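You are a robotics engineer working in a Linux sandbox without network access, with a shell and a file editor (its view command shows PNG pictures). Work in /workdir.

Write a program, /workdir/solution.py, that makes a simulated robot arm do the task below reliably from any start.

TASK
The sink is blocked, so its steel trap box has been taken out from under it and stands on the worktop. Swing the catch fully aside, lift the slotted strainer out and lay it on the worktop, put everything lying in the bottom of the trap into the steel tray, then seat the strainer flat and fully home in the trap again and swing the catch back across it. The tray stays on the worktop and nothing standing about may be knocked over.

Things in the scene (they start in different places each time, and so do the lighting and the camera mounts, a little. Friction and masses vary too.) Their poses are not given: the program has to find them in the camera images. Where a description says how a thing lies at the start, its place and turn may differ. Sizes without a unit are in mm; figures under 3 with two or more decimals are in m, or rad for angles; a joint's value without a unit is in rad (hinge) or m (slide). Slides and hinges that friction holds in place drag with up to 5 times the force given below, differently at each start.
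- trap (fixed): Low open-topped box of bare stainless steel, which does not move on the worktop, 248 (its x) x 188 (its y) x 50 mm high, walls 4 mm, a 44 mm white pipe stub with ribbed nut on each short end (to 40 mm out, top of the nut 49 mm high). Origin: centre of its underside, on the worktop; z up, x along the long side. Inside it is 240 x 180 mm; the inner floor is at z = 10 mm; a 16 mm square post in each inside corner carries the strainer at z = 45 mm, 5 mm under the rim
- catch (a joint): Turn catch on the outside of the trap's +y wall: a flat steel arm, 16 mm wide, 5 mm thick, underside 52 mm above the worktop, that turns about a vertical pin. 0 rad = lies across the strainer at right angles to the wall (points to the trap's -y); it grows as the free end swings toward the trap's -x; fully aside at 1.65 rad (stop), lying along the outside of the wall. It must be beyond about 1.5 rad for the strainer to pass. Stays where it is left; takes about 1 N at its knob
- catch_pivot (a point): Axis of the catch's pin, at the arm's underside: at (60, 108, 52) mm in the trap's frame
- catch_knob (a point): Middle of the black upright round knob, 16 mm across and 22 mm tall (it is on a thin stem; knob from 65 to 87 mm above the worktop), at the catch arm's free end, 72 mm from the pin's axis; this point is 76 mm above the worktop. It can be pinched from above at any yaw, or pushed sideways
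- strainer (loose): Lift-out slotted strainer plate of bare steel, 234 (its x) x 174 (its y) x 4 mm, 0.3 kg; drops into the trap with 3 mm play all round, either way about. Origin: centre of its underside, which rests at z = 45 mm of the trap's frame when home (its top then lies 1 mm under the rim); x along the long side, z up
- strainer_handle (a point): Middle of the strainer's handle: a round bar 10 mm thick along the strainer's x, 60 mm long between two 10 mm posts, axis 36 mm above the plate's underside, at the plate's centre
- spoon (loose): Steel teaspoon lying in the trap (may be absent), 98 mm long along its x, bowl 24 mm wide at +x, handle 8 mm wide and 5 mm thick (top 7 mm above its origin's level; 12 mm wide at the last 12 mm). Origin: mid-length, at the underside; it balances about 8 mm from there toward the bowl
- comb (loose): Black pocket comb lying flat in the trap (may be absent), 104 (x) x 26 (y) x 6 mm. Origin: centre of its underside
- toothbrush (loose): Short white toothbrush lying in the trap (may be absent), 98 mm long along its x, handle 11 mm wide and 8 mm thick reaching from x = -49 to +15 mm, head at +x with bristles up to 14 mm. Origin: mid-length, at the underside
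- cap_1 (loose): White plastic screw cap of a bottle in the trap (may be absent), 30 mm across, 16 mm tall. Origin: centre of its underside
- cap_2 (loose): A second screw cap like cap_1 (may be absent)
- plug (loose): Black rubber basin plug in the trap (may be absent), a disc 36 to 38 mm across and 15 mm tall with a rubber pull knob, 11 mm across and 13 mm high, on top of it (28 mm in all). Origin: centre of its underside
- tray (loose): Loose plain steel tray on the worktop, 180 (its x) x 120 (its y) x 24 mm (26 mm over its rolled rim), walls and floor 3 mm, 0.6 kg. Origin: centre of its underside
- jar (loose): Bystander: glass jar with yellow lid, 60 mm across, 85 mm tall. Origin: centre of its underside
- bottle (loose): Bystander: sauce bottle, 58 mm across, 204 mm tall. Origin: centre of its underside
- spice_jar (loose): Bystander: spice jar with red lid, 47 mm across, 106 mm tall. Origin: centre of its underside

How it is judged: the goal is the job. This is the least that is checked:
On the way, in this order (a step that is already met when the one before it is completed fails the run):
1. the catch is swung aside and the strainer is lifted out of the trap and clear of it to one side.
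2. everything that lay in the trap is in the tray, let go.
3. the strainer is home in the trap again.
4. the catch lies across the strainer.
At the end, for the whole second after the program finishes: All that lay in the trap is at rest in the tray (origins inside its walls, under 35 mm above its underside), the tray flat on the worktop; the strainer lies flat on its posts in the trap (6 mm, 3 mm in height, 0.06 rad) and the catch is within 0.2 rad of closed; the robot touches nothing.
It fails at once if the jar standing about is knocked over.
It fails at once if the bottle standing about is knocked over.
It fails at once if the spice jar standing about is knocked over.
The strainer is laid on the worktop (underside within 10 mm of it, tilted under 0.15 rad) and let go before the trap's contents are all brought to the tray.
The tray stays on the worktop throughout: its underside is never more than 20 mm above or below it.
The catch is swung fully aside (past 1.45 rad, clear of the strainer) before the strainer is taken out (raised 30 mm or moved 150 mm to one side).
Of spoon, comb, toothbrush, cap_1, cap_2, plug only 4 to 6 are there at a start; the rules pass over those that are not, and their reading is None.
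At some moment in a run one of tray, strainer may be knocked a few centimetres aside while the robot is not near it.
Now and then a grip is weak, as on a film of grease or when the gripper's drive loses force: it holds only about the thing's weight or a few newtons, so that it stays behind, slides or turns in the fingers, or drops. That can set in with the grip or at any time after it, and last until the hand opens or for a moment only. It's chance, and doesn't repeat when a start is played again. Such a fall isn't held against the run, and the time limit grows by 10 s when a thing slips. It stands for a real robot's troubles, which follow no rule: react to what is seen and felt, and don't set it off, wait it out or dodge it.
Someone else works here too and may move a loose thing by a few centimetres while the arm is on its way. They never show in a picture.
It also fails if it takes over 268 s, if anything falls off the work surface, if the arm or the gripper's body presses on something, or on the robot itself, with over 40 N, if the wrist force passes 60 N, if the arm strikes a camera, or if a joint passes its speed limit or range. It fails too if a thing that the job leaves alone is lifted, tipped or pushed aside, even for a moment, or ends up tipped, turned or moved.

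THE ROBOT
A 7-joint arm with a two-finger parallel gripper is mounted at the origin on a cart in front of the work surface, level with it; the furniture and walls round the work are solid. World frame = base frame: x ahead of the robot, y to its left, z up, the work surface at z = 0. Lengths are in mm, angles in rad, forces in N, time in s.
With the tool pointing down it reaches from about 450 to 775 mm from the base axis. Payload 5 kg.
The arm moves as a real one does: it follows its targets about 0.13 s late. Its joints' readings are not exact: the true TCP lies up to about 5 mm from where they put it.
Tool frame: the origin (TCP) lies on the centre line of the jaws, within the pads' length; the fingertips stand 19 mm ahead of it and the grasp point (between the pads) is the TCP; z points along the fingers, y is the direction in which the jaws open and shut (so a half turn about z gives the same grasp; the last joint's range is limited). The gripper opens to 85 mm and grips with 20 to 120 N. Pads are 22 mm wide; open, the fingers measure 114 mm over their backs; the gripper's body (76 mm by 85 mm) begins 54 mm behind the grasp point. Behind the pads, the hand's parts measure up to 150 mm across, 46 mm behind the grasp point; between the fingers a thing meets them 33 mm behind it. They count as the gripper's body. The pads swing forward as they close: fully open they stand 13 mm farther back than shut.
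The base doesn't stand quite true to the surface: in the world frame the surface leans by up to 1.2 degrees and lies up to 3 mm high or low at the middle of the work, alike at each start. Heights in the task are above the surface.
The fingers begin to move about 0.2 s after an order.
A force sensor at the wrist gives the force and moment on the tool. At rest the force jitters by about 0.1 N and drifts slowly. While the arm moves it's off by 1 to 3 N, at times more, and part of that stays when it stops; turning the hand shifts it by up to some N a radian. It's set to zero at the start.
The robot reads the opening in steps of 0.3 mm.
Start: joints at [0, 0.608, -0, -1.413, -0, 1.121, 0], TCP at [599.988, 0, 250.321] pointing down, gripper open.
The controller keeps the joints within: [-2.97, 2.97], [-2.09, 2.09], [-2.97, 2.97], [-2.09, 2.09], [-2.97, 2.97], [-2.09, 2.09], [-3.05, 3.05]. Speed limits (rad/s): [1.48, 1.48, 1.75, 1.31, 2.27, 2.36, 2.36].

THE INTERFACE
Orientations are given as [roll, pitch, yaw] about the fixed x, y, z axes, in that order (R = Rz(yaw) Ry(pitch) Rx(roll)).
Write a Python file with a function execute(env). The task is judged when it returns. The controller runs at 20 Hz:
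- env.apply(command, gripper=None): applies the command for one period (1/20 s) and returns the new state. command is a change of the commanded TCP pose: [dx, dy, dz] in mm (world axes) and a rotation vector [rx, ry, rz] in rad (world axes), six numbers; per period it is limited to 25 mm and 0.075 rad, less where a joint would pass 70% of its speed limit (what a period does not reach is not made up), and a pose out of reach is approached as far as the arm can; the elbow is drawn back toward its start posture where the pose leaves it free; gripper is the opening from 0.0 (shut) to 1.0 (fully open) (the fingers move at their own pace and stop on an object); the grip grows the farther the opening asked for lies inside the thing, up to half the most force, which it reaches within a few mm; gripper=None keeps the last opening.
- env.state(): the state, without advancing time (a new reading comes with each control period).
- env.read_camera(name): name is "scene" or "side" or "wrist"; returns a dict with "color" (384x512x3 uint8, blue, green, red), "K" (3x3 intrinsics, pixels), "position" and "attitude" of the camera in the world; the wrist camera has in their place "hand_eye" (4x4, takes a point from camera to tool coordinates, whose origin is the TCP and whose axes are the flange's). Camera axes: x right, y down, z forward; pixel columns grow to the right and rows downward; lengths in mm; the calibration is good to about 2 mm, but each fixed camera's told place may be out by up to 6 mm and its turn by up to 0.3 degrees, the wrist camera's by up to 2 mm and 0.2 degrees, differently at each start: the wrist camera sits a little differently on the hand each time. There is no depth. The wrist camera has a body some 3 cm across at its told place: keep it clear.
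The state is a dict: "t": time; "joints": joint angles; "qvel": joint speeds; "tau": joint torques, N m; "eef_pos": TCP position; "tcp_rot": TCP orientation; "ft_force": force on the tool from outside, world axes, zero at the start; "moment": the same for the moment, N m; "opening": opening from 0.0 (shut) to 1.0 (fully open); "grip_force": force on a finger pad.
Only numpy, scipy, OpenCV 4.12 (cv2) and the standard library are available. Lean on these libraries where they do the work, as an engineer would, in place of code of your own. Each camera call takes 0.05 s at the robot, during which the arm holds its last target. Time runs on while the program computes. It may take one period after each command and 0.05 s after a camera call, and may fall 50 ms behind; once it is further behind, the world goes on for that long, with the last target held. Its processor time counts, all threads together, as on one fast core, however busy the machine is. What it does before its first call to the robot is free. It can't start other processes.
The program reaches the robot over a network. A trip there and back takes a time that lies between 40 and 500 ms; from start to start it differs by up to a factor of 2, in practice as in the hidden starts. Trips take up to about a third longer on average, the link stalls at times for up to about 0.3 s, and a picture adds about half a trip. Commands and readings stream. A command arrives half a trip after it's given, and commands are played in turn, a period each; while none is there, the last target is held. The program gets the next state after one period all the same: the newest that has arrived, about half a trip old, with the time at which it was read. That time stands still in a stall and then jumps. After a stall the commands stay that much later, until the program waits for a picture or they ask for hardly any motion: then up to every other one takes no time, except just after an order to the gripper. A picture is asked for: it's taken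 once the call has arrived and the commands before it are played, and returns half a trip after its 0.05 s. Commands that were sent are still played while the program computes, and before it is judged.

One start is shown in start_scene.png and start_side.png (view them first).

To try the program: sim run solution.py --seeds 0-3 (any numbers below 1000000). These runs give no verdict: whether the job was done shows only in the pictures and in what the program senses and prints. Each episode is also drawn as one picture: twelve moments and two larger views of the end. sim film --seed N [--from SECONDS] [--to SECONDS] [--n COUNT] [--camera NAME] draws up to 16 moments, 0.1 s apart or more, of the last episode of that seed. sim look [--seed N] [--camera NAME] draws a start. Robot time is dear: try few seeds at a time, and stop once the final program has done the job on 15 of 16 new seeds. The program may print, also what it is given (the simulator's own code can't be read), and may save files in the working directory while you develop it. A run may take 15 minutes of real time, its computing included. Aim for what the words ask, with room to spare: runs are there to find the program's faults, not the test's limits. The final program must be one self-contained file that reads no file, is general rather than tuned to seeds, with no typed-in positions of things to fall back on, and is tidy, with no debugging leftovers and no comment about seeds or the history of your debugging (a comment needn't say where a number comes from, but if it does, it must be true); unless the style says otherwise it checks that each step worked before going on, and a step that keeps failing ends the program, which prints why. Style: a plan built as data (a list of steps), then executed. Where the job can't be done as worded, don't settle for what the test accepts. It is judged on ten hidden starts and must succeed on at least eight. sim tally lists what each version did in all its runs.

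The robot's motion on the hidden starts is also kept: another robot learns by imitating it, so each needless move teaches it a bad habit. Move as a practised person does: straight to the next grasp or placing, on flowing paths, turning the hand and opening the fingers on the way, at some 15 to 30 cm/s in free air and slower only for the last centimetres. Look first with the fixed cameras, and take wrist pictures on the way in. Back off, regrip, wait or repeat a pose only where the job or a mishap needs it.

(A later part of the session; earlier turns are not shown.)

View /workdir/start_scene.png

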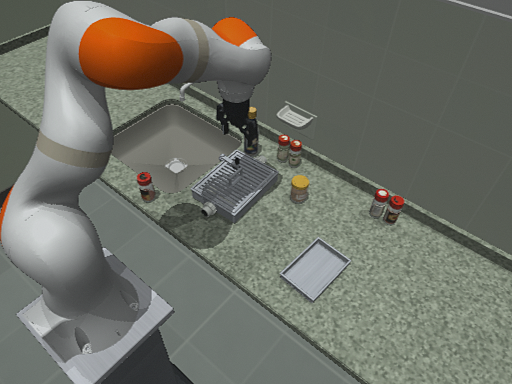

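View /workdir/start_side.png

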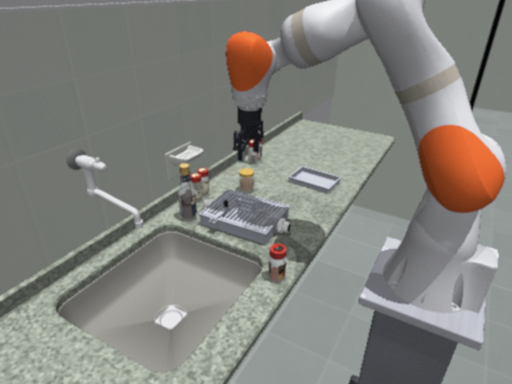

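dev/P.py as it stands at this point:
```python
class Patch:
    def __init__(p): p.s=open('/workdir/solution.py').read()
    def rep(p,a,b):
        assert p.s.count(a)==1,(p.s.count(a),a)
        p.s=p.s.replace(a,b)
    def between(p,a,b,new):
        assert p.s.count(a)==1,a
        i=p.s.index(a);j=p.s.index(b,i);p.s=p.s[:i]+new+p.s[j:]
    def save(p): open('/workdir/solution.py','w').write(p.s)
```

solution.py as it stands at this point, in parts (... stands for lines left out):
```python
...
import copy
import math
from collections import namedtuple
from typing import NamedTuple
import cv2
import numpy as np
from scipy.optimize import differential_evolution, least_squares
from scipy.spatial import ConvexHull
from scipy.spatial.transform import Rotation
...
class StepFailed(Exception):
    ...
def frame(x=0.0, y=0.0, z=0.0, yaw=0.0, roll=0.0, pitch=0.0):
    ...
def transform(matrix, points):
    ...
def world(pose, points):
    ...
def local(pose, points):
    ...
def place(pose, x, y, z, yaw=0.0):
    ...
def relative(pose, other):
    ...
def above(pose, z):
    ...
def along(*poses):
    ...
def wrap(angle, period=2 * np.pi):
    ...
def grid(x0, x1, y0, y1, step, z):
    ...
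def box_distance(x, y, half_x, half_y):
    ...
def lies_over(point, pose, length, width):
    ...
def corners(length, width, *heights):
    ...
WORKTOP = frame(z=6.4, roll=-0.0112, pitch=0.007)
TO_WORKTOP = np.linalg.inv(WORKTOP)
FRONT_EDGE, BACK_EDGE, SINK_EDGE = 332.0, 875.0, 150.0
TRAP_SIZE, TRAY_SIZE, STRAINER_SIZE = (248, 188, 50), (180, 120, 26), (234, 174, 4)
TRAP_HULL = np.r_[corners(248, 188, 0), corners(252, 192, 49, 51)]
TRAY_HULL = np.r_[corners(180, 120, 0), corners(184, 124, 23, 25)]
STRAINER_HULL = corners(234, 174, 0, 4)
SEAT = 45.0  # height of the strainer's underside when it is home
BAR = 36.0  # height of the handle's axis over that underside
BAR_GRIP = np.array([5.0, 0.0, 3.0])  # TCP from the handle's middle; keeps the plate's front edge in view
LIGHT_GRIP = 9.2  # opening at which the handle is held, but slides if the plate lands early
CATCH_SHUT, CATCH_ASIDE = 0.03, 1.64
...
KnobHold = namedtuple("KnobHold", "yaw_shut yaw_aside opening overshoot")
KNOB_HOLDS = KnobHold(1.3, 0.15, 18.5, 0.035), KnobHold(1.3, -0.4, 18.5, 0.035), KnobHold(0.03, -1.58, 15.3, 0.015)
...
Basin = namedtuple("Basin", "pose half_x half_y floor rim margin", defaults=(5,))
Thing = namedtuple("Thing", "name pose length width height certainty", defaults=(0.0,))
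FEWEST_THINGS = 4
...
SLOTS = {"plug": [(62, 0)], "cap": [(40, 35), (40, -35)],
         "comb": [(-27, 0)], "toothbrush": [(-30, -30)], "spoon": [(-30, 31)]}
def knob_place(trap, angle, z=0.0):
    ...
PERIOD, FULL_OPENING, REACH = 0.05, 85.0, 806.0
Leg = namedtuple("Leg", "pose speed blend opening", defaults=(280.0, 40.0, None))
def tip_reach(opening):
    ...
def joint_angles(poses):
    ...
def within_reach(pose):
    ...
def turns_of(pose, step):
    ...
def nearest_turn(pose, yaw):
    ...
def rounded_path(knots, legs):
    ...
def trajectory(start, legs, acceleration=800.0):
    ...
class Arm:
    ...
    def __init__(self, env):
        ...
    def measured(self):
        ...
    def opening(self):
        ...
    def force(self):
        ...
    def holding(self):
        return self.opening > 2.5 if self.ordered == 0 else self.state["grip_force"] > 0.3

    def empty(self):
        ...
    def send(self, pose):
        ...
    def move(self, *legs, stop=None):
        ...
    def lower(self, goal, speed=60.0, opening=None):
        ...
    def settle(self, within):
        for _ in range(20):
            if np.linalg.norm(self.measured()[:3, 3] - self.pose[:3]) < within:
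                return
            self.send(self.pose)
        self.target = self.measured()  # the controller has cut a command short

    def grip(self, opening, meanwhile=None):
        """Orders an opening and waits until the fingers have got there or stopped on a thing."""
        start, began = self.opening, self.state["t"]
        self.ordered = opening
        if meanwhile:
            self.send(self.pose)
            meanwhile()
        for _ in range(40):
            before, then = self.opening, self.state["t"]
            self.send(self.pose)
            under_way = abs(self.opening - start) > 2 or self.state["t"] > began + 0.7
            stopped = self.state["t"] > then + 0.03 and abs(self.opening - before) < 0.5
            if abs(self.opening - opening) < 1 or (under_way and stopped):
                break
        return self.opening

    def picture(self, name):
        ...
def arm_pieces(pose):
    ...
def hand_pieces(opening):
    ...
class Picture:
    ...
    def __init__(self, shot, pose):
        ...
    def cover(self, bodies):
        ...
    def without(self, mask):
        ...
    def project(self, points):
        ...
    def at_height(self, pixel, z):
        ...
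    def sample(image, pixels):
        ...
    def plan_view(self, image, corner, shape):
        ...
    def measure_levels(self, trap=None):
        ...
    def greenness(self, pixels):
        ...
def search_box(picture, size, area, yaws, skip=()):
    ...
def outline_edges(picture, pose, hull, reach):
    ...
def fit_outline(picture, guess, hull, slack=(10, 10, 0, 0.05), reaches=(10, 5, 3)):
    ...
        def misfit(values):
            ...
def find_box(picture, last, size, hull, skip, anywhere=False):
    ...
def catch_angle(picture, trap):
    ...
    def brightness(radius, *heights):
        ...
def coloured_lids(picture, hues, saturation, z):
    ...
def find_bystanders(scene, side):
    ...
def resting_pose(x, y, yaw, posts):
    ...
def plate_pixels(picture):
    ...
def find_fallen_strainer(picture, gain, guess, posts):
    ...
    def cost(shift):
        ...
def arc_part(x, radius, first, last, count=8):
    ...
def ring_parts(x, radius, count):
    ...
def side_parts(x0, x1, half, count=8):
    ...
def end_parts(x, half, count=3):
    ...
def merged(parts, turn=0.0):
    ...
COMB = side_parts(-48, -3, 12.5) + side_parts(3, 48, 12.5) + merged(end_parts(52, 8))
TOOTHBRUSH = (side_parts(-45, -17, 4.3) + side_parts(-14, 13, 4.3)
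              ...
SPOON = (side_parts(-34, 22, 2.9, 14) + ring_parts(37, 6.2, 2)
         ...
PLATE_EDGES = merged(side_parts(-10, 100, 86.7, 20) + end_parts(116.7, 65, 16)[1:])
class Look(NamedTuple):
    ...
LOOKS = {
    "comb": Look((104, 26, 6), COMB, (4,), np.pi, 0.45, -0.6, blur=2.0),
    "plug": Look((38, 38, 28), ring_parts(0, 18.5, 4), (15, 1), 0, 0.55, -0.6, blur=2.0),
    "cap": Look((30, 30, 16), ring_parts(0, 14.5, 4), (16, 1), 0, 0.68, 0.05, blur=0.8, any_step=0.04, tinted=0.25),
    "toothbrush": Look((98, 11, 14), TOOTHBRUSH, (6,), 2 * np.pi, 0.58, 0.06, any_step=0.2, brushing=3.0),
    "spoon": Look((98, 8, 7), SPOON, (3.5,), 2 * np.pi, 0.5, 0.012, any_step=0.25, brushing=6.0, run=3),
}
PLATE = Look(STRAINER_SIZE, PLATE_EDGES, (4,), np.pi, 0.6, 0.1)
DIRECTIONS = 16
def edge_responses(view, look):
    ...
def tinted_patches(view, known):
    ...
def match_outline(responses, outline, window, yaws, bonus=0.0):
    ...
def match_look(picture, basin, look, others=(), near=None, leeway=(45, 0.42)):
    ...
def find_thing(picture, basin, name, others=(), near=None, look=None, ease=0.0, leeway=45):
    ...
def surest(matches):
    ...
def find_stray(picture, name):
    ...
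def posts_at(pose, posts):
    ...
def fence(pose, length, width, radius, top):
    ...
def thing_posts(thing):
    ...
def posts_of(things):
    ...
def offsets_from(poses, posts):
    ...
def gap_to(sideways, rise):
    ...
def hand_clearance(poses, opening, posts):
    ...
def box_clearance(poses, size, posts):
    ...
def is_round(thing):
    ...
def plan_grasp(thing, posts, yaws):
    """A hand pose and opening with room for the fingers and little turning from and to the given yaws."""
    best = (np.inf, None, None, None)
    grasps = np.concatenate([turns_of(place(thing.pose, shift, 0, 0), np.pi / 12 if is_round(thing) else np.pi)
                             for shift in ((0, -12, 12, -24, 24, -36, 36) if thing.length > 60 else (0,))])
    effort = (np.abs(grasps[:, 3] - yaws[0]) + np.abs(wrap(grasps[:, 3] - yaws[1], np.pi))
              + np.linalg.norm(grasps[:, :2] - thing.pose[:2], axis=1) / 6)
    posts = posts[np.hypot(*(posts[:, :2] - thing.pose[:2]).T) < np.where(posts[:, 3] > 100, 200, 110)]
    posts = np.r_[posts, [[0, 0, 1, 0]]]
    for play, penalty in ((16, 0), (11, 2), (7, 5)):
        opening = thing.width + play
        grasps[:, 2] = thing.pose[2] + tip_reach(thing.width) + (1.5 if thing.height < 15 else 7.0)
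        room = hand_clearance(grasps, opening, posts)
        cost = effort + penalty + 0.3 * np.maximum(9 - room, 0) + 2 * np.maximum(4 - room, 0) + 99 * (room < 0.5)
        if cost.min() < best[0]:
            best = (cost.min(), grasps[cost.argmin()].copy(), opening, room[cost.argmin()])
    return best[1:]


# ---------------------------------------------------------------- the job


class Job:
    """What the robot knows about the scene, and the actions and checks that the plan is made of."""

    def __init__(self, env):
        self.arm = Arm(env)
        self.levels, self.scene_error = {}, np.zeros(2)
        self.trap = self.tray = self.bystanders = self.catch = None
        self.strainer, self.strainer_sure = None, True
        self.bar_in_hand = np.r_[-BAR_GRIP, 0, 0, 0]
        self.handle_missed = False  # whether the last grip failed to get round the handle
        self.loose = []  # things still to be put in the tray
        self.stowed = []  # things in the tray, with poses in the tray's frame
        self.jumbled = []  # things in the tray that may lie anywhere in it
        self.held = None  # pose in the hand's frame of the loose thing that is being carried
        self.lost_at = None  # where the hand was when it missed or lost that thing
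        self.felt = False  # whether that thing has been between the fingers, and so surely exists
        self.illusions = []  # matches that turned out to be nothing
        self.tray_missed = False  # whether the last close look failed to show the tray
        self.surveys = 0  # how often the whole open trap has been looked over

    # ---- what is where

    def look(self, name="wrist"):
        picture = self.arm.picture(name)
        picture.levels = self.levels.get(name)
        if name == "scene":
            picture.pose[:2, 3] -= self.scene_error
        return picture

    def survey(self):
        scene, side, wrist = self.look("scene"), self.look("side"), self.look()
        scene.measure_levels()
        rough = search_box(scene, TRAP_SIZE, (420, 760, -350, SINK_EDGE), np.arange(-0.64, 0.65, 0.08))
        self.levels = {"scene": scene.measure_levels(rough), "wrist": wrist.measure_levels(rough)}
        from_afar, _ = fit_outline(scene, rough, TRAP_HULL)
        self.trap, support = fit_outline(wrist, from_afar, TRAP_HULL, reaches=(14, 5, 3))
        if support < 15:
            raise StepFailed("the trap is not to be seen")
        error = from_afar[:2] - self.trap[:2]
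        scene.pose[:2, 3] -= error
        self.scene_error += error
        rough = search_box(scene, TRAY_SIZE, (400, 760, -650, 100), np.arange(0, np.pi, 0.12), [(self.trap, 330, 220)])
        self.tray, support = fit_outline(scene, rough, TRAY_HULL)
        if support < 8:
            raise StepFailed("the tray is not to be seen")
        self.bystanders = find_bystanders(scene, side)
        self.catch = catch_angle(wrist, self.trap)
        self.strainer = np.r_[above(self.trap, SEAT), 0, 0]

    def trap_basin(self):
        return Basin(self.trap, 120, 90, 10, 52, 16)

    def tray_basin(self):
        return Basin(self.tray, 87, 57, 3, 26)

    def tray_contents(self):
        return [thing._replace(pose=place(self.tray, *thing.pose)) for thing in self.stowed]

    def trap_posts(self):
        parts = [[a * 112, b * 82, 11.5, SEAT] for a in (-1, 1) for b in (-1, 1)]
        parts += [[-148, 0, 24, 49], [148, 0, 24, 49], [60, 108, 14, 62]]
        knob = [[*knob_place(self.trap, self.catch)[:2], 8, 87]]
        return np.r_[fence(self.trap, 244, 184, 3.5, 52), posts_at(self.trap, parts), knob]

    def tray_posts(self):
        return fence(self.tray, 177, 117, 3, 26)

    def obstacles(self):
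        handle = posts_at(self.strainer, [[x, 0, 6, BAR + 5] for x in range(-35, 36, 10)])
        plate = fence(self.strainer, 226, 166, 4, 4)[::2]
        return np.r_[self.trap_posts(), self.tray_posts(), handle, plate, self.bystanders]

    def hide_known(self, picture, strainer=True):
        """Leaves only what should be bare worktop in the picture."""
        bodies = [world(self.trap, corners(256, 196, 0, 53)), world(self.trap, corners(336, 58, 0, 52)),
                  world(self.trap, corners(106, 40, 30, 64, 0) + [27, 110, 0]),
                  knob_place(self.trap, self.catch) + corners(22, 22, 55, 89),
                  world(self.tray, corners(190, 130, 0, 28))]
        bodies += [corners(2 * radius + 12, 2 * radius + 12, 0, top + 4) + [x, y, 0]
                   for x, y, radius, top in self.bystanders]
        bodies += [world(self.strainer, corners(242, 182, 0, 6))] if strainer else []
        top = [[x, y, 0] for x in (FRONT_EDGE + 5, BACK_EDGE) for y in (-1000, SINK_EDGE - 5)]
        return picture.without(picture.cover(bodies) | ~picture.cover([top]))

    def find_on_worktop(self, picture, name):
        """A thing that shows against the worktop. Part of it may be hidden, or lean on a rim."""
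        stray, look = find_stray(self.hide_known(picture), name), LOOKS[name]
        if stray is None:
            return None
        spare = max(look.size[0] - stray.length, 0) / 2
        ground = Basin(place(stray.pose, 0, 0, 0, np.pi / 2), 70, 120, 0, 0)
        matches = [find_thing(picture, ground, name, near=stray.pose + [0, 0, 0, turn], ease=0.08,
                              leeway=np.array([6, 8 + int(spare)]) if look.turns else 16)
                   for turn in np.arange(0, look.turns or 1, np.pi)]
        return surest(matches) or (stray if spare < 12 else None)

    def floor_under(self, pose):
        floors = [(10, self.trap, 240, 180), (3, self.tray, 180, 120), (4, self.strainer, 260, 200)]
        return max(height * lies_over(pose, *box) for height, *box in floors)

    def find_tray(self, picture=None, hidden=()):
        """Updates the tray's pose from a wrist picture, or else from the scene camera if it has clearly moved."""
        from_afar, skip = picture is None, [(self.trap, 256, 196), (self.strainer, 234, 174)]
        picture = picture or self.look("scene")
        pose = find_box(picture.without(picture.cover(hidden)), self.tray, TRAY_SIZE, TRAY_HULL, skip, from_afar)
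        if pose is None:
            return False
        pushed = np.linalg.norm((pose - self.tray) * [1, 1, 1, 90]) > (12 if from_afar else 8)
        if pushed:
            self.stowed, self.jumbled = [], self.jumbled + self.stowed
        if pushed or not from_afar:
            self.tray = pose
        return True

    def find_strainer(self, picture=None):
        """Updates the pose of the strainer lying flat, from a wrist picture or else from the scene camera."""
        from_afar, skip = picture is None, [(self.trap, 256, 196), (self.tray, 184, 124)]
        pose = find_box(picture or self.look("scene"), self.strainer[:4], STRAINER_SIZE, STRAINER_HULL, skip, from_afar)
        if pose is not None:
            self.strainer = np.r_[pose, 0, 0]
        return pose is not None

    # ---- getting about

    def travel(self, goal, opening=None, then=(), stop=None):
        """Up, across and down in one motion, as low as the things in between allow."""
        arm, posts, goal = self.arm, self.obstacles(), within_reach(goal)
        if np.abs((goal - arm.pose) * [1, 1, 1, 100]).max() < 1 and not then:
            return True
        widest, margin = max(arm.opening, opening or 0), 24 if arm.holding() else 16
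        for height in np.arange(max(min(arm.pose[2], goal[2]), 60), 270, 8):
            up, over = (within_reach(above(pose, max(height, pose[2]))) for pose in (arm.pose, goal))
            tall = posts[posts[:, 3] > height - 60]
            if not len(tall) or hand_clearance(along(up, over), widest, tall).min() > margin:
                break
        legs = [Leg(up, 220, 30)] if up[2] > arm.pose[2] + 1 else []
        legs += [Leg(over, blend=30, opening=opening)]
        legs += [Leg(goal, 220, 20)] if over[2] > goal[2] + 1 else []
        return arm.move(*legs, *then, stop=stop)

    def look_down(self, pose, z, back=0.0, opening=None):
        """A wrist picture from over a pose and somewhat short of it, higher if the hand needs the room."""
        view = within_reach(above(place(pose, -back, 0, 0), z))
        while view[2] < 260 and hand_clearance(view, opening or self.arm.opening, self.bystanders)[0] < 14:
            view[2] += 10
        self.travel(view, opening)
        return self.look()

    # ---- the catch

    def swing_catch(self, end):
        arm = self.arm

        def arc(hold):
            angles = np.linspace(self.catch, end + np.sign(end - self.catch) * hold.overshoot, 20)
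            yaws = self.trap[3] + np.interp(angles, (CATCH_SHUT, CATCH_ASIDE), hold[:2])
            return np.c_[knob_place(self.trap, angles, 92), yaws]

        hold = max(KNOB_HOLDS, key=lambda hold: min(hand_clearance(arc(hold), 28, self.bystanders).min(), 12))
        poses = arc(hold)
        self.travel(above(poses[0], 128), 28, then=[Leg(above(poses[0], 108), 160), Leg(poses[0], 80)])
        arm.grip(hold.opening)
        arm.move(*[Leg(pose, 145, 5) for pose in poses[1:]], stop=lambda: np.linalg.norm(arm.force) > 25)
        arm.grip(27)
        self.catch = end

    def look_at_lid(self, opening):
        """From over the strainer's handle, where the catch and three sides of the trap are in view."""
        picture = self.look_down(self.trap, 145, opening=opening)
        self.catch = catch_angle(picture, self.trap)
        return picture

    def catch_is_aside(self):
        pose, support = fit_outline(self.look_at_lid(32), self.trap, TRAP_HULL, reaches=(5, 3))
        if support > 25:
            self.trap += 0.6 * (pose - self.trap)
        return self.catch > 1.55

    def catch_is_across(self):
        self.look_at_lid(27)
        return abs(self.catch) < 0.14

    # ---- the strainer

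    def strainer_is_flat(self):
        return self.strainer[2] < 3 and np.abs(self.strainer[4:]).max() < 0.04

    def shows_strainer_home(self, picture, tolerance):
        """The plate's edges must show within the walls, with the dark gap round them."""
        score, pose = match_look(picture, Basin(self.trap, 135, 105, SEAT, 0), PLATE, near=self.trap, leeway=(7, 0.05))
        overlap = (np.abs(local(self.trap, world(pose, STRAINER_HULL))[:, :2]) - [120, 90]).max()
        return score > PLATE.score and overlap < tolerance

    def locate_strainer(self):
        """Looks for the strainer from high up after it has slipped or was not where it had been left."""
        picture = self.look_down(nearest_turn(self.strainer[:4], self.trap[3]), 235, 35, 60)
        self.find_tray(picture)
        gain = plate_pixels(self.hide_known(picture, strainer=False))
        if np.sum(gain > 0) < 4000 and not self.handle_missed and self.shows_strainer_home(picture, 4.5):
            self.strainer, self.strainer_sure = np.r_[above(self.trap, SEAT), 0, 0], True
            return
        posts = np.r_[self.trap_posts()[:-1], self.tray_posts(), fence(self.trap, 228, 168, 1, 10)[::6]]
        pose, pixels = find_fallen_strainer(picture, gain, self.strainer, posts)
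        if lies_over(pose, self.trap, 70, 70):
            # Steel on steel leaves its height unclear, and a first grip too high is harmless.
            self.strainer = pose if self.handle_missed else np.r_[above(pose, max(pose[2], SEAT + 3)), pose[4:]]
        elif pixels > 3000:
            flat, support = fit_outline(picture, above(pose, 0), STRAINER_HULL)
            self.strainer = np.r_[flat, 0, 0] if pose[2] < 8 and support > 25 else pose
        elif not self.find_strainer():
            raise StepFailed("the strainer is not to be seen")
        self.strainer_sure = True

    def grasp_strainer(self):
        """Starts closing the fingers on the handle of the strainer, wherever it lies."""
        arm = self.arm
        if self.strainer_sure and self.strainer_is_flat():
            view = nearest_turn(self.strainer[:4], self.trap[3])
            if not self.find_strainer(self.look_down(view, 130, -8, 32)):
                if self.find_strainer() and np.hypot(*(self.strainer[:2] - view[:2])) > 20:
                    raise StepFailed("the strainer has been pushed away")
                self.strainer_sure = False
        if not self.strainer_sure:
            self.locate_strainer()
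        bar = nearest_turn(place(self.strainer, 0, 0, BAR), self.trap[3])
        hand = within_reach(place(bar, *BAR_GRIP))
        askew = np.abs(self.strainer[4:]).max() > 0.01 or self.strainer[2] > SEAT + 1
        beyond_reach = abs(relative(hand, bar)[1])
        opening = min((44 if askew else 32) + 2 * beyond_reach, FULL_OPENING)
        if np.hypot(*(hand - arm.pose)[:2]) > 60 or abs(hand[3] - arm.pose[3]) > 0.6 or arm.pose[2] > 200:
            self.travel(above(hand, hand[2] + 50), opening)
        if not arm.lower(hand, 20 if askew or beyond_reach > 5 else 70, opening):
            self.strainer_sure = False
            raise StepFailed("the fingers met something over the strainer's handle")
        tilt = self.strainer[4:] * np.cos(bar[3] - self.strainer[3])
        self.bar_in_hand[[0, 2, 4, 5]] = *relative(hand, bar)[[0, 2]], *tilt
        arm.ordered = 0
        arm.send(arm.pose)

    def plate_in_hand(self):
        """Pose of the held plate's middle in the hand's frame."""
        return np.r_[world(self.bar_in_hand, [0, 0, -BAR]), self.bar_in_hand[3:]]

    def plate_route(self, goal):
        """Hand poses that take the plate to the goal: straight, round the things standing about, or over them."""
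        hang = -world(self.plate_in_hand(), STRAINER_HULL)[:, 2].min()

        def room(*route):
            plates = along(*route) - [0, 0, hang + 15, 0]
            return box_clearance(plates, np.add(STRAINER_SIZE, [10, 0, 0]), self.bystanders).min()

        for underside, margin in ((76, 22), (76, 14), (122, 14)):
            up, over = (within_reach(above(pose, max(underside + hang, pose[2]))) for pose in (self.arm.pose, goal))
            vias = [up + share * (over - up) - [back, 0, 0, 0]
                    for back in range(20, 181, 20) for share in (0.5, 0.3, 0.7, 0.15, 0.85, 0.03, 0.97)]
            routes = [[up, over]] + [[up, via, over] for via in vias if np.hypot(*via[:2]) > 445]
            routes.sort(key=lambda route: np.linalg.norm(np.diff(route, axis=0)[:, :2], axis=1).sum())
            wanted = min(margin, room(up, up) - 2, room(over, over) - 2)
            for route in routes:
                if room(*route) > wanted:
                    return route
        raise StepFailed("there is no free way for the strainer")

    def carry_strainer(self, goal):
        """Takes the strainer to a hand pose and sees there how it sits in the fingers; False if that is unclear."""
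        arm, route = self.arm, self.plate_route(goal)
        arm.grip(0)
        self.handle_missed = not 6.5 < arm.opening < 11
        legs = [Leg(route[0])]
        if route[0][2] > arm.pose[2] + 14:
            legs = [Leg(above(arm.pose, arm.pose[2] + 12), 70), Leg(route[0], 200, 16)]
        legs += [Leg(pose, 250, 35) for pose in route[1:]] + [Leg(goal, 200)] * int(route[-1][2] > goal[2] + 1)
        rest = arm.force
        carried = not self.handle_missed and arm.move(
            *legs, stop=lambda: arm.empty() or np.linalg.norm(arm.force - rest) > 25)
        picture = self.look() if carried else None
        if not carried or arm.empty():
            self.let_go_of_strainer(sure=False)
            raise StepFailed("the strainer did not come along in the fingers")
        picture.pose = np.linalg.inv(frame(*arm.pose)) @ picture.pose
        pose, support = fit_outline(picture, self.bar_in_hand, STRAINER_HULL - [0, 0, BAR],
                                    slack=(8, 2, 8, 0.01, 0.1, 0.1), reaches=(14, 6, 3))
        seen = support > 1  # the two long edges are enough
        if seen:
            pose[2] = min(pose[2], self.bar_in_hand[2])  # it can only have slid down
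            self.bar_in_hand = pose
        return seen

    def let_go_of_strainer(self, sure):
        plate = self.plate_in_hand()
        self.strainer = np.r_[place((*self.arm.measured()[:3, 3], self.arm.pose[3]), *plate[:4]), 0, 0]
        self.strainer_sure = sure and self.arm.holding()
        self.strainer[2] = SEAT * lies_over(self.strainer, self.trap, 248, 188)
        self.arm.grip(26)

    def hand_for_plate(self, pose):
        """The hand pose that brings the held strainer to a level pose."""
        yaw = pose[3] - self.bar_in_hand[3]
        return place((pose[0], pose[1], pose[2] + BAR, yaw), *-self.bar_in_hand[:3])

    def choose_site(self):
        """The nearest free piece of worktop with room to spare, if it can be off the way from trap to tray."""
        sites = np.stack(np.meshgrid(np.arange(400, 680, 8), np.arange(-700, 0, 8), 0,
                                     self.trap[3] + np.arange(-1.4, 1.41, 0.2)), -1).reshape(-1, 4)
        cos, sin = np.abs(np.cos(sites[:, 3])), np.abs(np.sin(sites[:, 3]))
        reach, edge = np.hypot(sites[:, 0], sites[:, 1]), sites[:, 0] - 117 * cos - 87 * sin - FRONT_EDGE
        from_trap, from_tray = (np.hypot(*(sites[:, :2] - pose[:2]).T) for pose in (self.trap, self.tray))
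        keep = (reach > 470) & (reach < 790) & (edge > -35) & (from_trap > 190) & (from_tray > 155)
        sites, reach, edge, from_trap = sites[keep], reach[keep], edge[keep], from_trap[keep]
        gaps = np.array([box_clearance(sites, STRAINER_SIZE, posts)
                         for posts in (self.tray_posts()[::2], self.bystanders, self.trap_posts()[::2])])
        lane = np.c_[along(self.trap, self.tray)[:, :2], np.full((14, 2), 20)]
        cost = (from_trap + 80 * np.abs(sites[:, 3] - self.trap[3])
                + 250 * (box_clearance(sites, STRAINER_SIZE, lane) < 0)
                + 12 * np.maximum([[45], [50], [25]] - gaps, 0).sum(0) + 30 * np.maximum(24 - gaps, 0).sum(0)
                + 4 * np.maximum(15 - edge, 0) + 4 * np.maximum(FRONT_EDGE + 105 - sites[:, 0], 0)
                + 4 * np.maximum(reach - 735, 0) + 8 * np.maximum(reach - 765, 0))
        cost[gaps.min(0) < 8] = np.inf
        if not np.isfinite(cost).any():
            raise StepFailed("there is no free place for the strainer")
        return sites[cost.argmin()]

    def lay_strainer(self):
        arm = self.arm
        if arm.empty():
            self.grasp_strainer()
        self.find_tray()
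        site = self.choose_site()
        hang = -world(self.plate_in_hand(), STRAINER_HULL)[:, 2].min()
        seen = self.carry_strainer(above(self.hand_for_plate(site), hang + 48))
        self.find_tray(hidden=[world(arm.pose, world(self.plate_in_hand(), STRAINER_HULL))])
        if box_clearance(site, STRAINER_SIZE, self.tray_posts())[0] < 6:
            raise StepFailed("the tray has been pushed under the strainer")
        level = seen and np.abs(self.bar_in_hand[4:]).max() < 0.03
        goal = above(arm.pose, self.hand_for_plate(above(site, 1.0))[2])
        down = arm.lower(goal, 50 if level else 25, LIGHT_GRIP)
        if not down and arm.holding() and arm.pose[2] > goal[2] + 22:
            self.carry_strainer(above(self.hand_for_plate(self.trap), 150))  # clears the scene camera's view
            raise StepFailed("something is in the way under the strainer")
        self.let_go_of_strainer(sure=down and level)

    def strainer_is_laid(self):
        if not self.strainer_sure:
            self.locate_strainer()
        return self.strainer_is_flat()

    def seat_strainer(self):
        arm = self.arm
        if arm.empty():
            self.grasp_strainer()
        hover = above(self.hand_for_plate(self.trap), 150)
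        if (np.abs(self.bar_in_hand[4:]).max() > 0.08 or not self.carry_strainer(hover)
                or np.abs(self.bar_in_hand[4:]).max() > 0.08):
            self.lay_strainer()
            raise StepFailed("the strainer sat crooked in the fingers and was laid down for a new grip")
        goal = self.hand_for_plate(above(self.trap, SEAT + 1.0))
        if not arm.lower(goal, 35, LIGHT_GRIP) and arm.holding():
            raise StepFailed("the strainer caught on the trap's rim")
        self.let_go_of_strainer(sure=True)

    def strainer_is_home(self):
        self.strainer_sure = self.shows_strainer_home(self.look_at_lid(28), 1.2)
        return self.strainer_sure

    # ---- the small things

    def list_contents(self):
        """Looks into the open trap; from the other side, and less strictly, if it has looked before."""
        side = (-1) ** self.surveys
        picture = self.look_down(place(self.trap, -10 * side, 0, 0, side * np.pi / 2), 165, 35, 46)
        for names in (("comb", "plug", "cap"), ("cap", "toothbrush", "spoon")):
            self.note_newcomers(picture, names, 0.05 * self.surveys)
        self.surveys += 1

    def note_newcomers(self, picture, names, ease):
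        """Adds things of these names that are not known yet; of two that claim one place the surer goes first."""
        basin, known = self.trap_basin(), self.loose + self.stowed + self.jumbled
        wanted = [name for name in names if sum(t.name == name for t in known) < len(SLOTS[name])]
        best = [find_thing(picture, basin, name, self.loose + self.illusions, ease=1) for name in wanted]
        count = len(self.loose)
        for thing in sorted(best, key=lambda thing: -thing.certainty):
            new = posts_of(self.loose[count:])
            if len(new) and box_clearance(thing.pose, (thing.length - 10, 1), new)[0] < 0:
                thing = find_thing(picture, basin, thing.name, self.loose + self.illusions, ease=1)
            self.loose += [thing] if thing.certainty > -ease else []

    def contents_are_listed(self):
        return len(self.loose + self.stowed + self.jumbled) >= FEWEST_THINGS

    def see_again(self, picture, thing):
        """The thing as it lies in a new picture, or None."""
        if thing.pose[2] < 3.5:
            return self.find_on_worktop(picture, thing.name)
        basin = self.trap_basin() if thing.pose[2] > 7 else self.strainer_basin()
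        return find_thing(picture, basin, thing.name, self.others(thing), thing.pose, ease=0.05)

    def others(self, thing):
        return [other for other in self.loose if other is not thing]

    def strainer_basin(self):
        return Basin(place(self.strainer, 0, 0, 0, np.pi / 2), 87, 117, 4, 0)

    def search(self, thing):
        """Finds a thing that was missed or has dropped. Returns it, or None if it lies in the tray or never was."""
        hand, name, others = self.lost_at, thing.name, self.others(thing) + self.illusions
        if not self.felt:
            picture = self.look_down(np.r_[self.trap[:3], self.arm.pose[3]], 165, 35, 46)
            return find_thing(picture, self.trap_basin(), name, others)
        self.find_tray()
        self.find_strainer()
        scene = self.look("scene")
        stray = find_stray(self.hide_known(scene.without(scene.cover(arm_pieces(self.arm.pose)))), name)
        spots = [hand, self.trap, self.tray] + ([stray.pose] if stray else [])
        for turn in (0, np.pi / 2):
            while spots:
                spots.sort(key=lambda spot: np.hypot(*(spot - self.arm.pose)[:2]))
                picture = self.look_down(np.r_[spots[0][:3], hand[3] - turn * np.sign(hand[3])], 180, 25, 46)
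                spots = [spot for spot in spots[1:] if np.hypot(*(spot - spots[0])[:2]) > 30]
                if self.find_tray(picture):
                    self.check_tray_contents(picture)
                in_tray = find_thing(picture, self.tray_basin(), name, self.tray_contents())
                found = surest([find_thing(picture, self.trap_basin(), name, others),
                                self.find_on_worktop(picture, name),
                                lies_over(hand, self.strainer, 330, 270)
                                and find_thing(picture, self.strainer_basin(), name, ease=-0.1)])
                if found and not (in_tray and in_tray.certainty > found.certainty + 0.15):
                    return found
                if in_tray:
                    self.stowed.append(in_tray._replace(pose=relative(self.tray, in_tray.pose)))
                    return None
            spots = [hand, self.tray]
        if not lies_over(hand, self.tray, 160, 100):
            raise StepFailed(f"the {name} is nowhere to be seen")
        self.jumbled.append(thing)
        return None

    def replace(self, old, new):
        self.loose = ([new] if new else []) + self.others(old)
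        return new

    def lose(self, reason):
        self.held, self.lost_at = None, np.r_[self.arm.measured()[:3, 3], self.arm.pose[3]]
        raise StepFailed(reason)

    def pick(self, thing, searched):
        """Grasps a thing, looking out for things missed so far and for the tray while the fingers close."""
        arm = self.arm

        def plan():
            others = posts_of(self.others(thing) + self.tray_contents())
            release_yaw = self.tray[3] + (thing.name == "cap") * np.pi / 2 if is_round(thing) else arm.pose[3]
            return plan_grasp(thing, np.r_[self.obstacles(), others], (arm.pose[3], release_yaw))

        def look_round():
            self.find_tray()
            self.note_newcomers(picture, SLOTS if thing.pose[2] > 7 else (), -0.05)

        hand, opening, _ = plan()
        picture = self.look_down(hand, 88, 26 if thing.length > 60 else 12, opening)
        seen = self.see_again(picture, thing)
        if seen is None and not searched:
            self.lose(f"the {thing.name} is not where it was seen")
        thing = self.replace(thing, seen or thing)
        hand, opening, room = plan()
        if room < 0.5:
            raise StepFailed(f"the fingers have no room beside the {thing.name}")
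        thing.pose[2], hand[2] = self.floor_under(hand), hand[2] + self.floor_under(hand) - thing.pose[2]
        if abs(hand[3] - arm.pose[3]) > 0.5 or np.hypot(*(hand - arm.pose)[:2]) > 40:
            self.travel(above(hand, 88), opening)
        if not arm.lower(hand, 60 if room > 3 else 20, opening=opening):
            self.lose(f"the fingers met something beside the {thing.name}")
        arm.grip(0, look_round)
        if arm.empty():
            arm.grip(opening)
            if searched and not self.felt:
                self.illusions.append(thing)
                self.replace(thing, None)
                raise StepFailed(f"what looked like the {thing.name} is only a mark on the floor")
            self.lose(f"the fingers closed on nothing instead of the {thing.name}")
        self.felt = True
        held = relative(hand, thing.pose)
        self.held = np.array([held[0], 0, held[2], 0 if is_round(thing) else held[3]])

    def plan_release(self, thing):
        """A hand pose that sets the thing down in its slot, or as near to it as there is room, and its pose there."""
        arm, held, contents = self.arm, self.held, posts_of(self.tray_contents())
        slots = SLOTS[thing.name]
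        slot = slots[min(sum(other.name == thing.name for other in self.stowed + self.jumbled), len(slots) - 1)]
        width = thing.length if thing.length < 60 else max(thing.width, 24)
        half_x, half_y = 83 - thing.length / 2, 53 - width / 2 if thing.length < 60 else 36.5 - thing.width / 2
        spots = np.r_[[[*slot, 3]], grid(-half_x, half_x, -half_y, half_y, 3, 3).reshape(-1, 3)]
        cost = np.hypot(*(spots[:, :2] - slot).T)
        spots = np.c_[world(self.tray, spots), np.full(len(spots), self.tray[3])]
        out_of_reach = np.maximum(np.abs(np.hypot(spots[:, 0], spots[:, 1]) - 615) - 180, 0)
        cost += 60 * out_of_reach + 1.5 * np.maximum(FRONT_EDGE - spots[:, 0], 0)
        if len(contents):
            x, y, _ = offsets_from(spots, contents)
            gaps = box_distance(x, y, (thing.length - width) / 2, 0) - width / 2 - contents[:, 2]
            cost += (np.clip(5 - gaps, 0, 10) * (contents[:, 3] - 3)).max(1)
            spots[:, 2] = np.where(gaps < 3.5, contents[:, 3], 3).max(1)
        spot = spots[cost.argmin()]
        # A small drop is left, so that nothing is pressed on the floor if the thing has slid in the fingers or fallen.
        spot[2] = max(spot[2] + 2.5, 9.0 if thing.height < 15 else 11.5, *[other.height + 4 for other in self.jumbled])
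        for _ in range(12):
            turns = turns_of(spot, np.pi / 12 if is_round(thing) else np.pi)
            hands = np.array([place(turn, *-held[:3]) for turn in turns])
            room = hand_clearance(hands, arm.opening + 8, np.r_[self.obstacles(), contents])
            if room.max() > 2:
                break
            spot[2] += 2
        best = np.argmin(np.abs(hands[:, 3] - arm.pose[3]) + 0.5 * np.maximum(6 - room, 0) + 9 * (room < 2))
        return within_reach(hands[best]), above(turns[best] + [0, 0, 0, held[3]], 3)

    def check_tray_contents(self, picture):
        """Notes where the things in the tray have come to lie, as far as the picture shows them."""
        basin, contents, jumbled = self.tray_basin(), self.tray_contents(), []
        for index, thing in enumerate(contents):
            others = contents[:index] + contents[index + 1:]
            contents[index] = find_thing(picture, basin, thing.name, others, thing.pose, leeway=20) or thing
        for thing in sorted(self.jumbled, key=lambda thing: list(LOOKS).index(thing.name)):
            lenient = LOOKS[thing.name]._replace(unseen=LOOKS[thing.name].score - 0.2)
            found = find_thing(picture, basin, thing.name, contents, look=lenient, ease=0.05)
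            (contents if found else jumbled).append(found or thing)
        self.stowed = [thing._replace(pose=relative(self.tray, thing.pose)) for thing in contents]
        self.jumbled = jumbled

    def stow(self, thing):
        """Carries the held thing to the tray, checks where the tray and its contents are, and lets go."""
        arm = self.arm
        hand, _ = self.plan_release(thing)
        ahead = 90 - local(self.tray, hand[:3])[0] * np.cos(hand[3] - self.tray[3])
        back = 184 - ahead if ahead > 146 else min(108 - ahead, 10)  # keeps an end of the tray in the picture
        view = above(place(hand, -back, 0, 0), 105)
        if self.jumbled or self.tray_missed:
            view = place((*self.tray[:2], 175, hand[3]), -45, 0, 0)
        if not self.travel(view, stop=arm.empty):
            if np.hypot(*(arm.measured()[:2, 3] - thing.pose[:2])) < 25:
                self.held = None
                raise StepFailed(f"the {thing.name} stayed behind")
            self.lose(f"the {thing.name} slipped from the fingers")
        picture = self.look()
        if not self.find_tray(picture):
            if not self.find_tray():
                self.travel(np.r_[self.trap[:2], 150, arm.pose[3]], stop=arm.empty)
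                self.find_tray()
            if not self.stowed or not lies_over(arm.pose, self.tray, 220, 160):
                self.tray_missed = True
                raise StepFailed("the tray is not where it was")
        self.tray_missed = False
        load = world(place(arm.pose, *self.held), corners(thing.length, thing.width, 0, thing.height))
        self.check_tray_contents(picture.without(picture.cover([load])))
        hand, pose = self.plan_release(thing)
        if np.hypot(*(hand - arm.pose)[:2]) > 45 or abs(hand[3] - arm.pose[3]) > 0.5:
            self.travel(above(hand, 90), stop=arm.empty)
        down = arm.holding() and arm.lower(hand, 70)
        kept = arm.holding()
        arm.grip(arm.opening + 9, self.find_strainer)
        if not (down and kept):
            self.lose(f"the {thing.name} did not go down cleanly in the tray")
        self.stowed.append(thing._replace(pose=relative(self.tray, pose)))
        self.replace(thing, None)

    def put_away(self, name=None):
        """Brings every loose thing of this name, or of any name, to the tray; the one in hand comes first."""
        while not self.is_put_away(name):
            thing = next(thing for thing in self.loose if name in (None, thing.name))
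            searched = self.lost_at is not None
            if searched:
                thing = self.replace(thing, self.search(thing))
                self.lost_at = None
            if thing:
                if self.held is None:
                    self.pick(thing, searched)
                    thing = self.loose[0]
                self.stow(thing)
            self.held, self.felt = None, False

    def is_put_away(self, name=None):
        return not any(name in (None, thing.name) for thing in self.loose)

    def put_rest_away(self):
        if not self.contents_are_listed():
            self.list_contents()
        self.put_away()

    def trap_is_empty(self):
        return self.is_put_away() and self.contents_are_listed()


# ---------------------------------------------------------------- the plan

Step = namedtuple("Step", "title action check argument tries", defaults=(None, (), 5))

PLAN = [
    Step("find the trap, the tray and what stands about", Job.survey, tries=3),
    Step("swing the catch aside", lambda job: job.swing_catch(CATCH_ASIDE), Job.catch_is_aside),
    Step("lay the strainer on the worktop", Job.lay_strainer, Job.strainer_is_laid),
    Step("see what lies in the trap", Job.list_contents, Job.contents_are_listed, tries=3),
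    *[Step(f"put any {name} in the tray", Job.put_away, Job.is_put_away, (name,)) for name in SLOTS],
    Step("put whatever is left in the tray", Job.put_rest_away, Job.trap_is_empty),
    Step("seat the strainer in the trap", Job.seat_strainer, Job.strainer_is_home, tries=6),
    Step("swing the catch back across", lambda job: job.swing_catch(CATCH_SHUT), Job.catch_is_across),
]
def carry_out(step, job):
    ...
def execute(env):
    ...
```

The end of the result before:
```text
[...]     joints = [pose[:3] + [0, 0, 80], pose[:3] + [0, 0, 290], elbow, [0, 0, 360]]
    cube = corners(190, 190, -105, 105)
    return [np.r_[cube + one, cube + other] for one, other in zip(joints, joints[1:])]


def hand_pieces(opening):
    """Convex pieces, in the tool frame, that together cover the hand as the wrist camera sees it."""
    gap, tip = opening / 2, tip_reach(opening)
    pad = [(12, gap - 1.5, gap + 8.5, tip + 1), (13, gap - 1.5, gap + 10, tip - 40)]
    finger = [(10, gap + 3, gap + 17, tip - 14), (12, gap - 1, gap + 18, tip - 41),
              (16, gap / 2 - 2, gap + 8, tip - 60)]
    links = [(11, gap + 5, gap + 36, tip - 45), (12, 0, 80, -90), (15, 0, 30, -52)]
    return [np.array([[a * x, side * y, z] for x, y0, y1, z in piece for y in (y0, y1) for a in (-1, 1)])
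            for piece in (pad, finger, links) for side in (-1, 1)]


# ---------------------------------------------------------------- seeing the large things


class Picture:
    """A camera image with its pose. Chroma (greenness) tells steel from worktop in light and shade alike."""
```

```bash
cd /workdir/dev && python3 - <<'E'
from P import *
p=Patch()
p.rep('''        self.target = self.measured()  # the controller has cut a command short
''','''        if np.abs(self.state["qvel"]).max() < 0.005:
            self.target = self.measured()  # at rest but not there: the controller has cut a command short
''')
p.rep('''                break
        return self.opening
''','''                break
''')
p.save()
E
grep -n "= arm.grip\|= self.arm.grip" ../solution.py; cat > check.py <<'E'
import re,subprocess,sys,cv2,numpy as np,os
os.chdir('/workdir');txt=open(sys.argv[1]).read();rows=[]
def shot(seed,t,cam):
    o=subprocess.run(f'sim film --seed {seed} --from {t:.2f} --to {t+.1:.2f} --n 1 --camera {cam}',shell=True,capture_output=True,text=True).stdout
    im=cv2.imread(re.search(r'picture: (\S+)',o).group(1));w=min(im.shape[1],im.shape[0]*4//3)
    return cv2.resize(im[:w*3//4,:w],(400,300))
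for m in re.finditer(r'^seed (\d+): (?:ran|stopped).*?\(([\d.]+) s(.*?)(?=^seed|\Z)',txt,re.S|re.M):
    s,T,b=m.group(1),float(m.group(2)),m.group(3)
    g=lambda k:float((re.search(r'([\d.]+) s, done: '+k,b) or [0,T-1])[1])
    a,c=g('see what'),g('put whatever')
    row=[shot(s,a-.3,'wrist'),shot(s,c+.45,'wrist'),shot(s,c+.8,'wrist'),shot(s,c+2,'side'),shot(s,T-.3,'wrist')]
    cv2.putText(row[0],s,(5,290),0,1,(0,255,255),2);rows.append(np.hstack(row))
cv2.imwrite('dev/o.png',np.vstack(rows))
E
cd ..; md5sum solution.py; sim run solution.py --seeds 100-103 > dev/v1.txt 2>&1; grep -vE "done: (put|find|see|swing the catch as|lay|seat)|printed" dev/v1.txt; python3 dev/check.py dev/v1.txt
```

View /workdir/dev/o.png

```text
4217a305826aed8a8713fe53038b737c  solution.py
seed 100: ran (63.62 s, 0.72 s of it while the program computed)
  peaks (forces smoothed over 0.04 s; joint_speed as a share of its limit): {'wrist_N': 17.86, 'joint_speed': 0.56}; upsets: ['strainer knocked at 15.7 s']
    7.3 s, lay the strainer on the worktop: the strainer did not come along in the fingers
    62.3 s, done: swing the catch back across
seed 101: ran (71.9 s, 0.59 s of it while the program computed)
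  peaks (forces smoothed over 0.04 s; joint_speed as a share of its limit): {'wrist_N': 13.74, 'joint_speed': 0.58}; upsets: ['tray knocked at 27.9 s']
    70.6 s, done: swing the catch back across
seed 102: ran (53.23 s, 0.88 s of it while the program computed)
  peaks (forces smoothed over 0.04 s; joint_speed as a share of its limit): {'wrist_N': 17.58, 'joint_speed': 0.58}; upsets: ['tray was moved 26 mm at 6.2 s', 'strainer knocked at 12.5 s']
    51.9 s, done: swing the catch back across
seed 103: ran (68.02 s, 0.37 s of it while the program computed)
  peaks (forces smoothed over 0.04 s; joint_speed as a share of its limit): {'wrist_N': 17.52, 'joint_speed': 0.57}; upsets: ['tray was moved 18 mm at 5.8 s', 'strainer knocked at 20.3 s']
    47.5 s, put any spoon in the tray: the spoon stayed behind
    66.7 s, done: swing the catch back across
seed 100 drawn, picture: /workdir/pics/film_79_100.png
seed 101 drawn, picture: /workdir/pics/film_79_101.png
seed 102 drawn, picture: /workdir/pics/film_79_102.png
seed 103 drawn, picture: /workdir/pics/film_79_103.png
4 run
```

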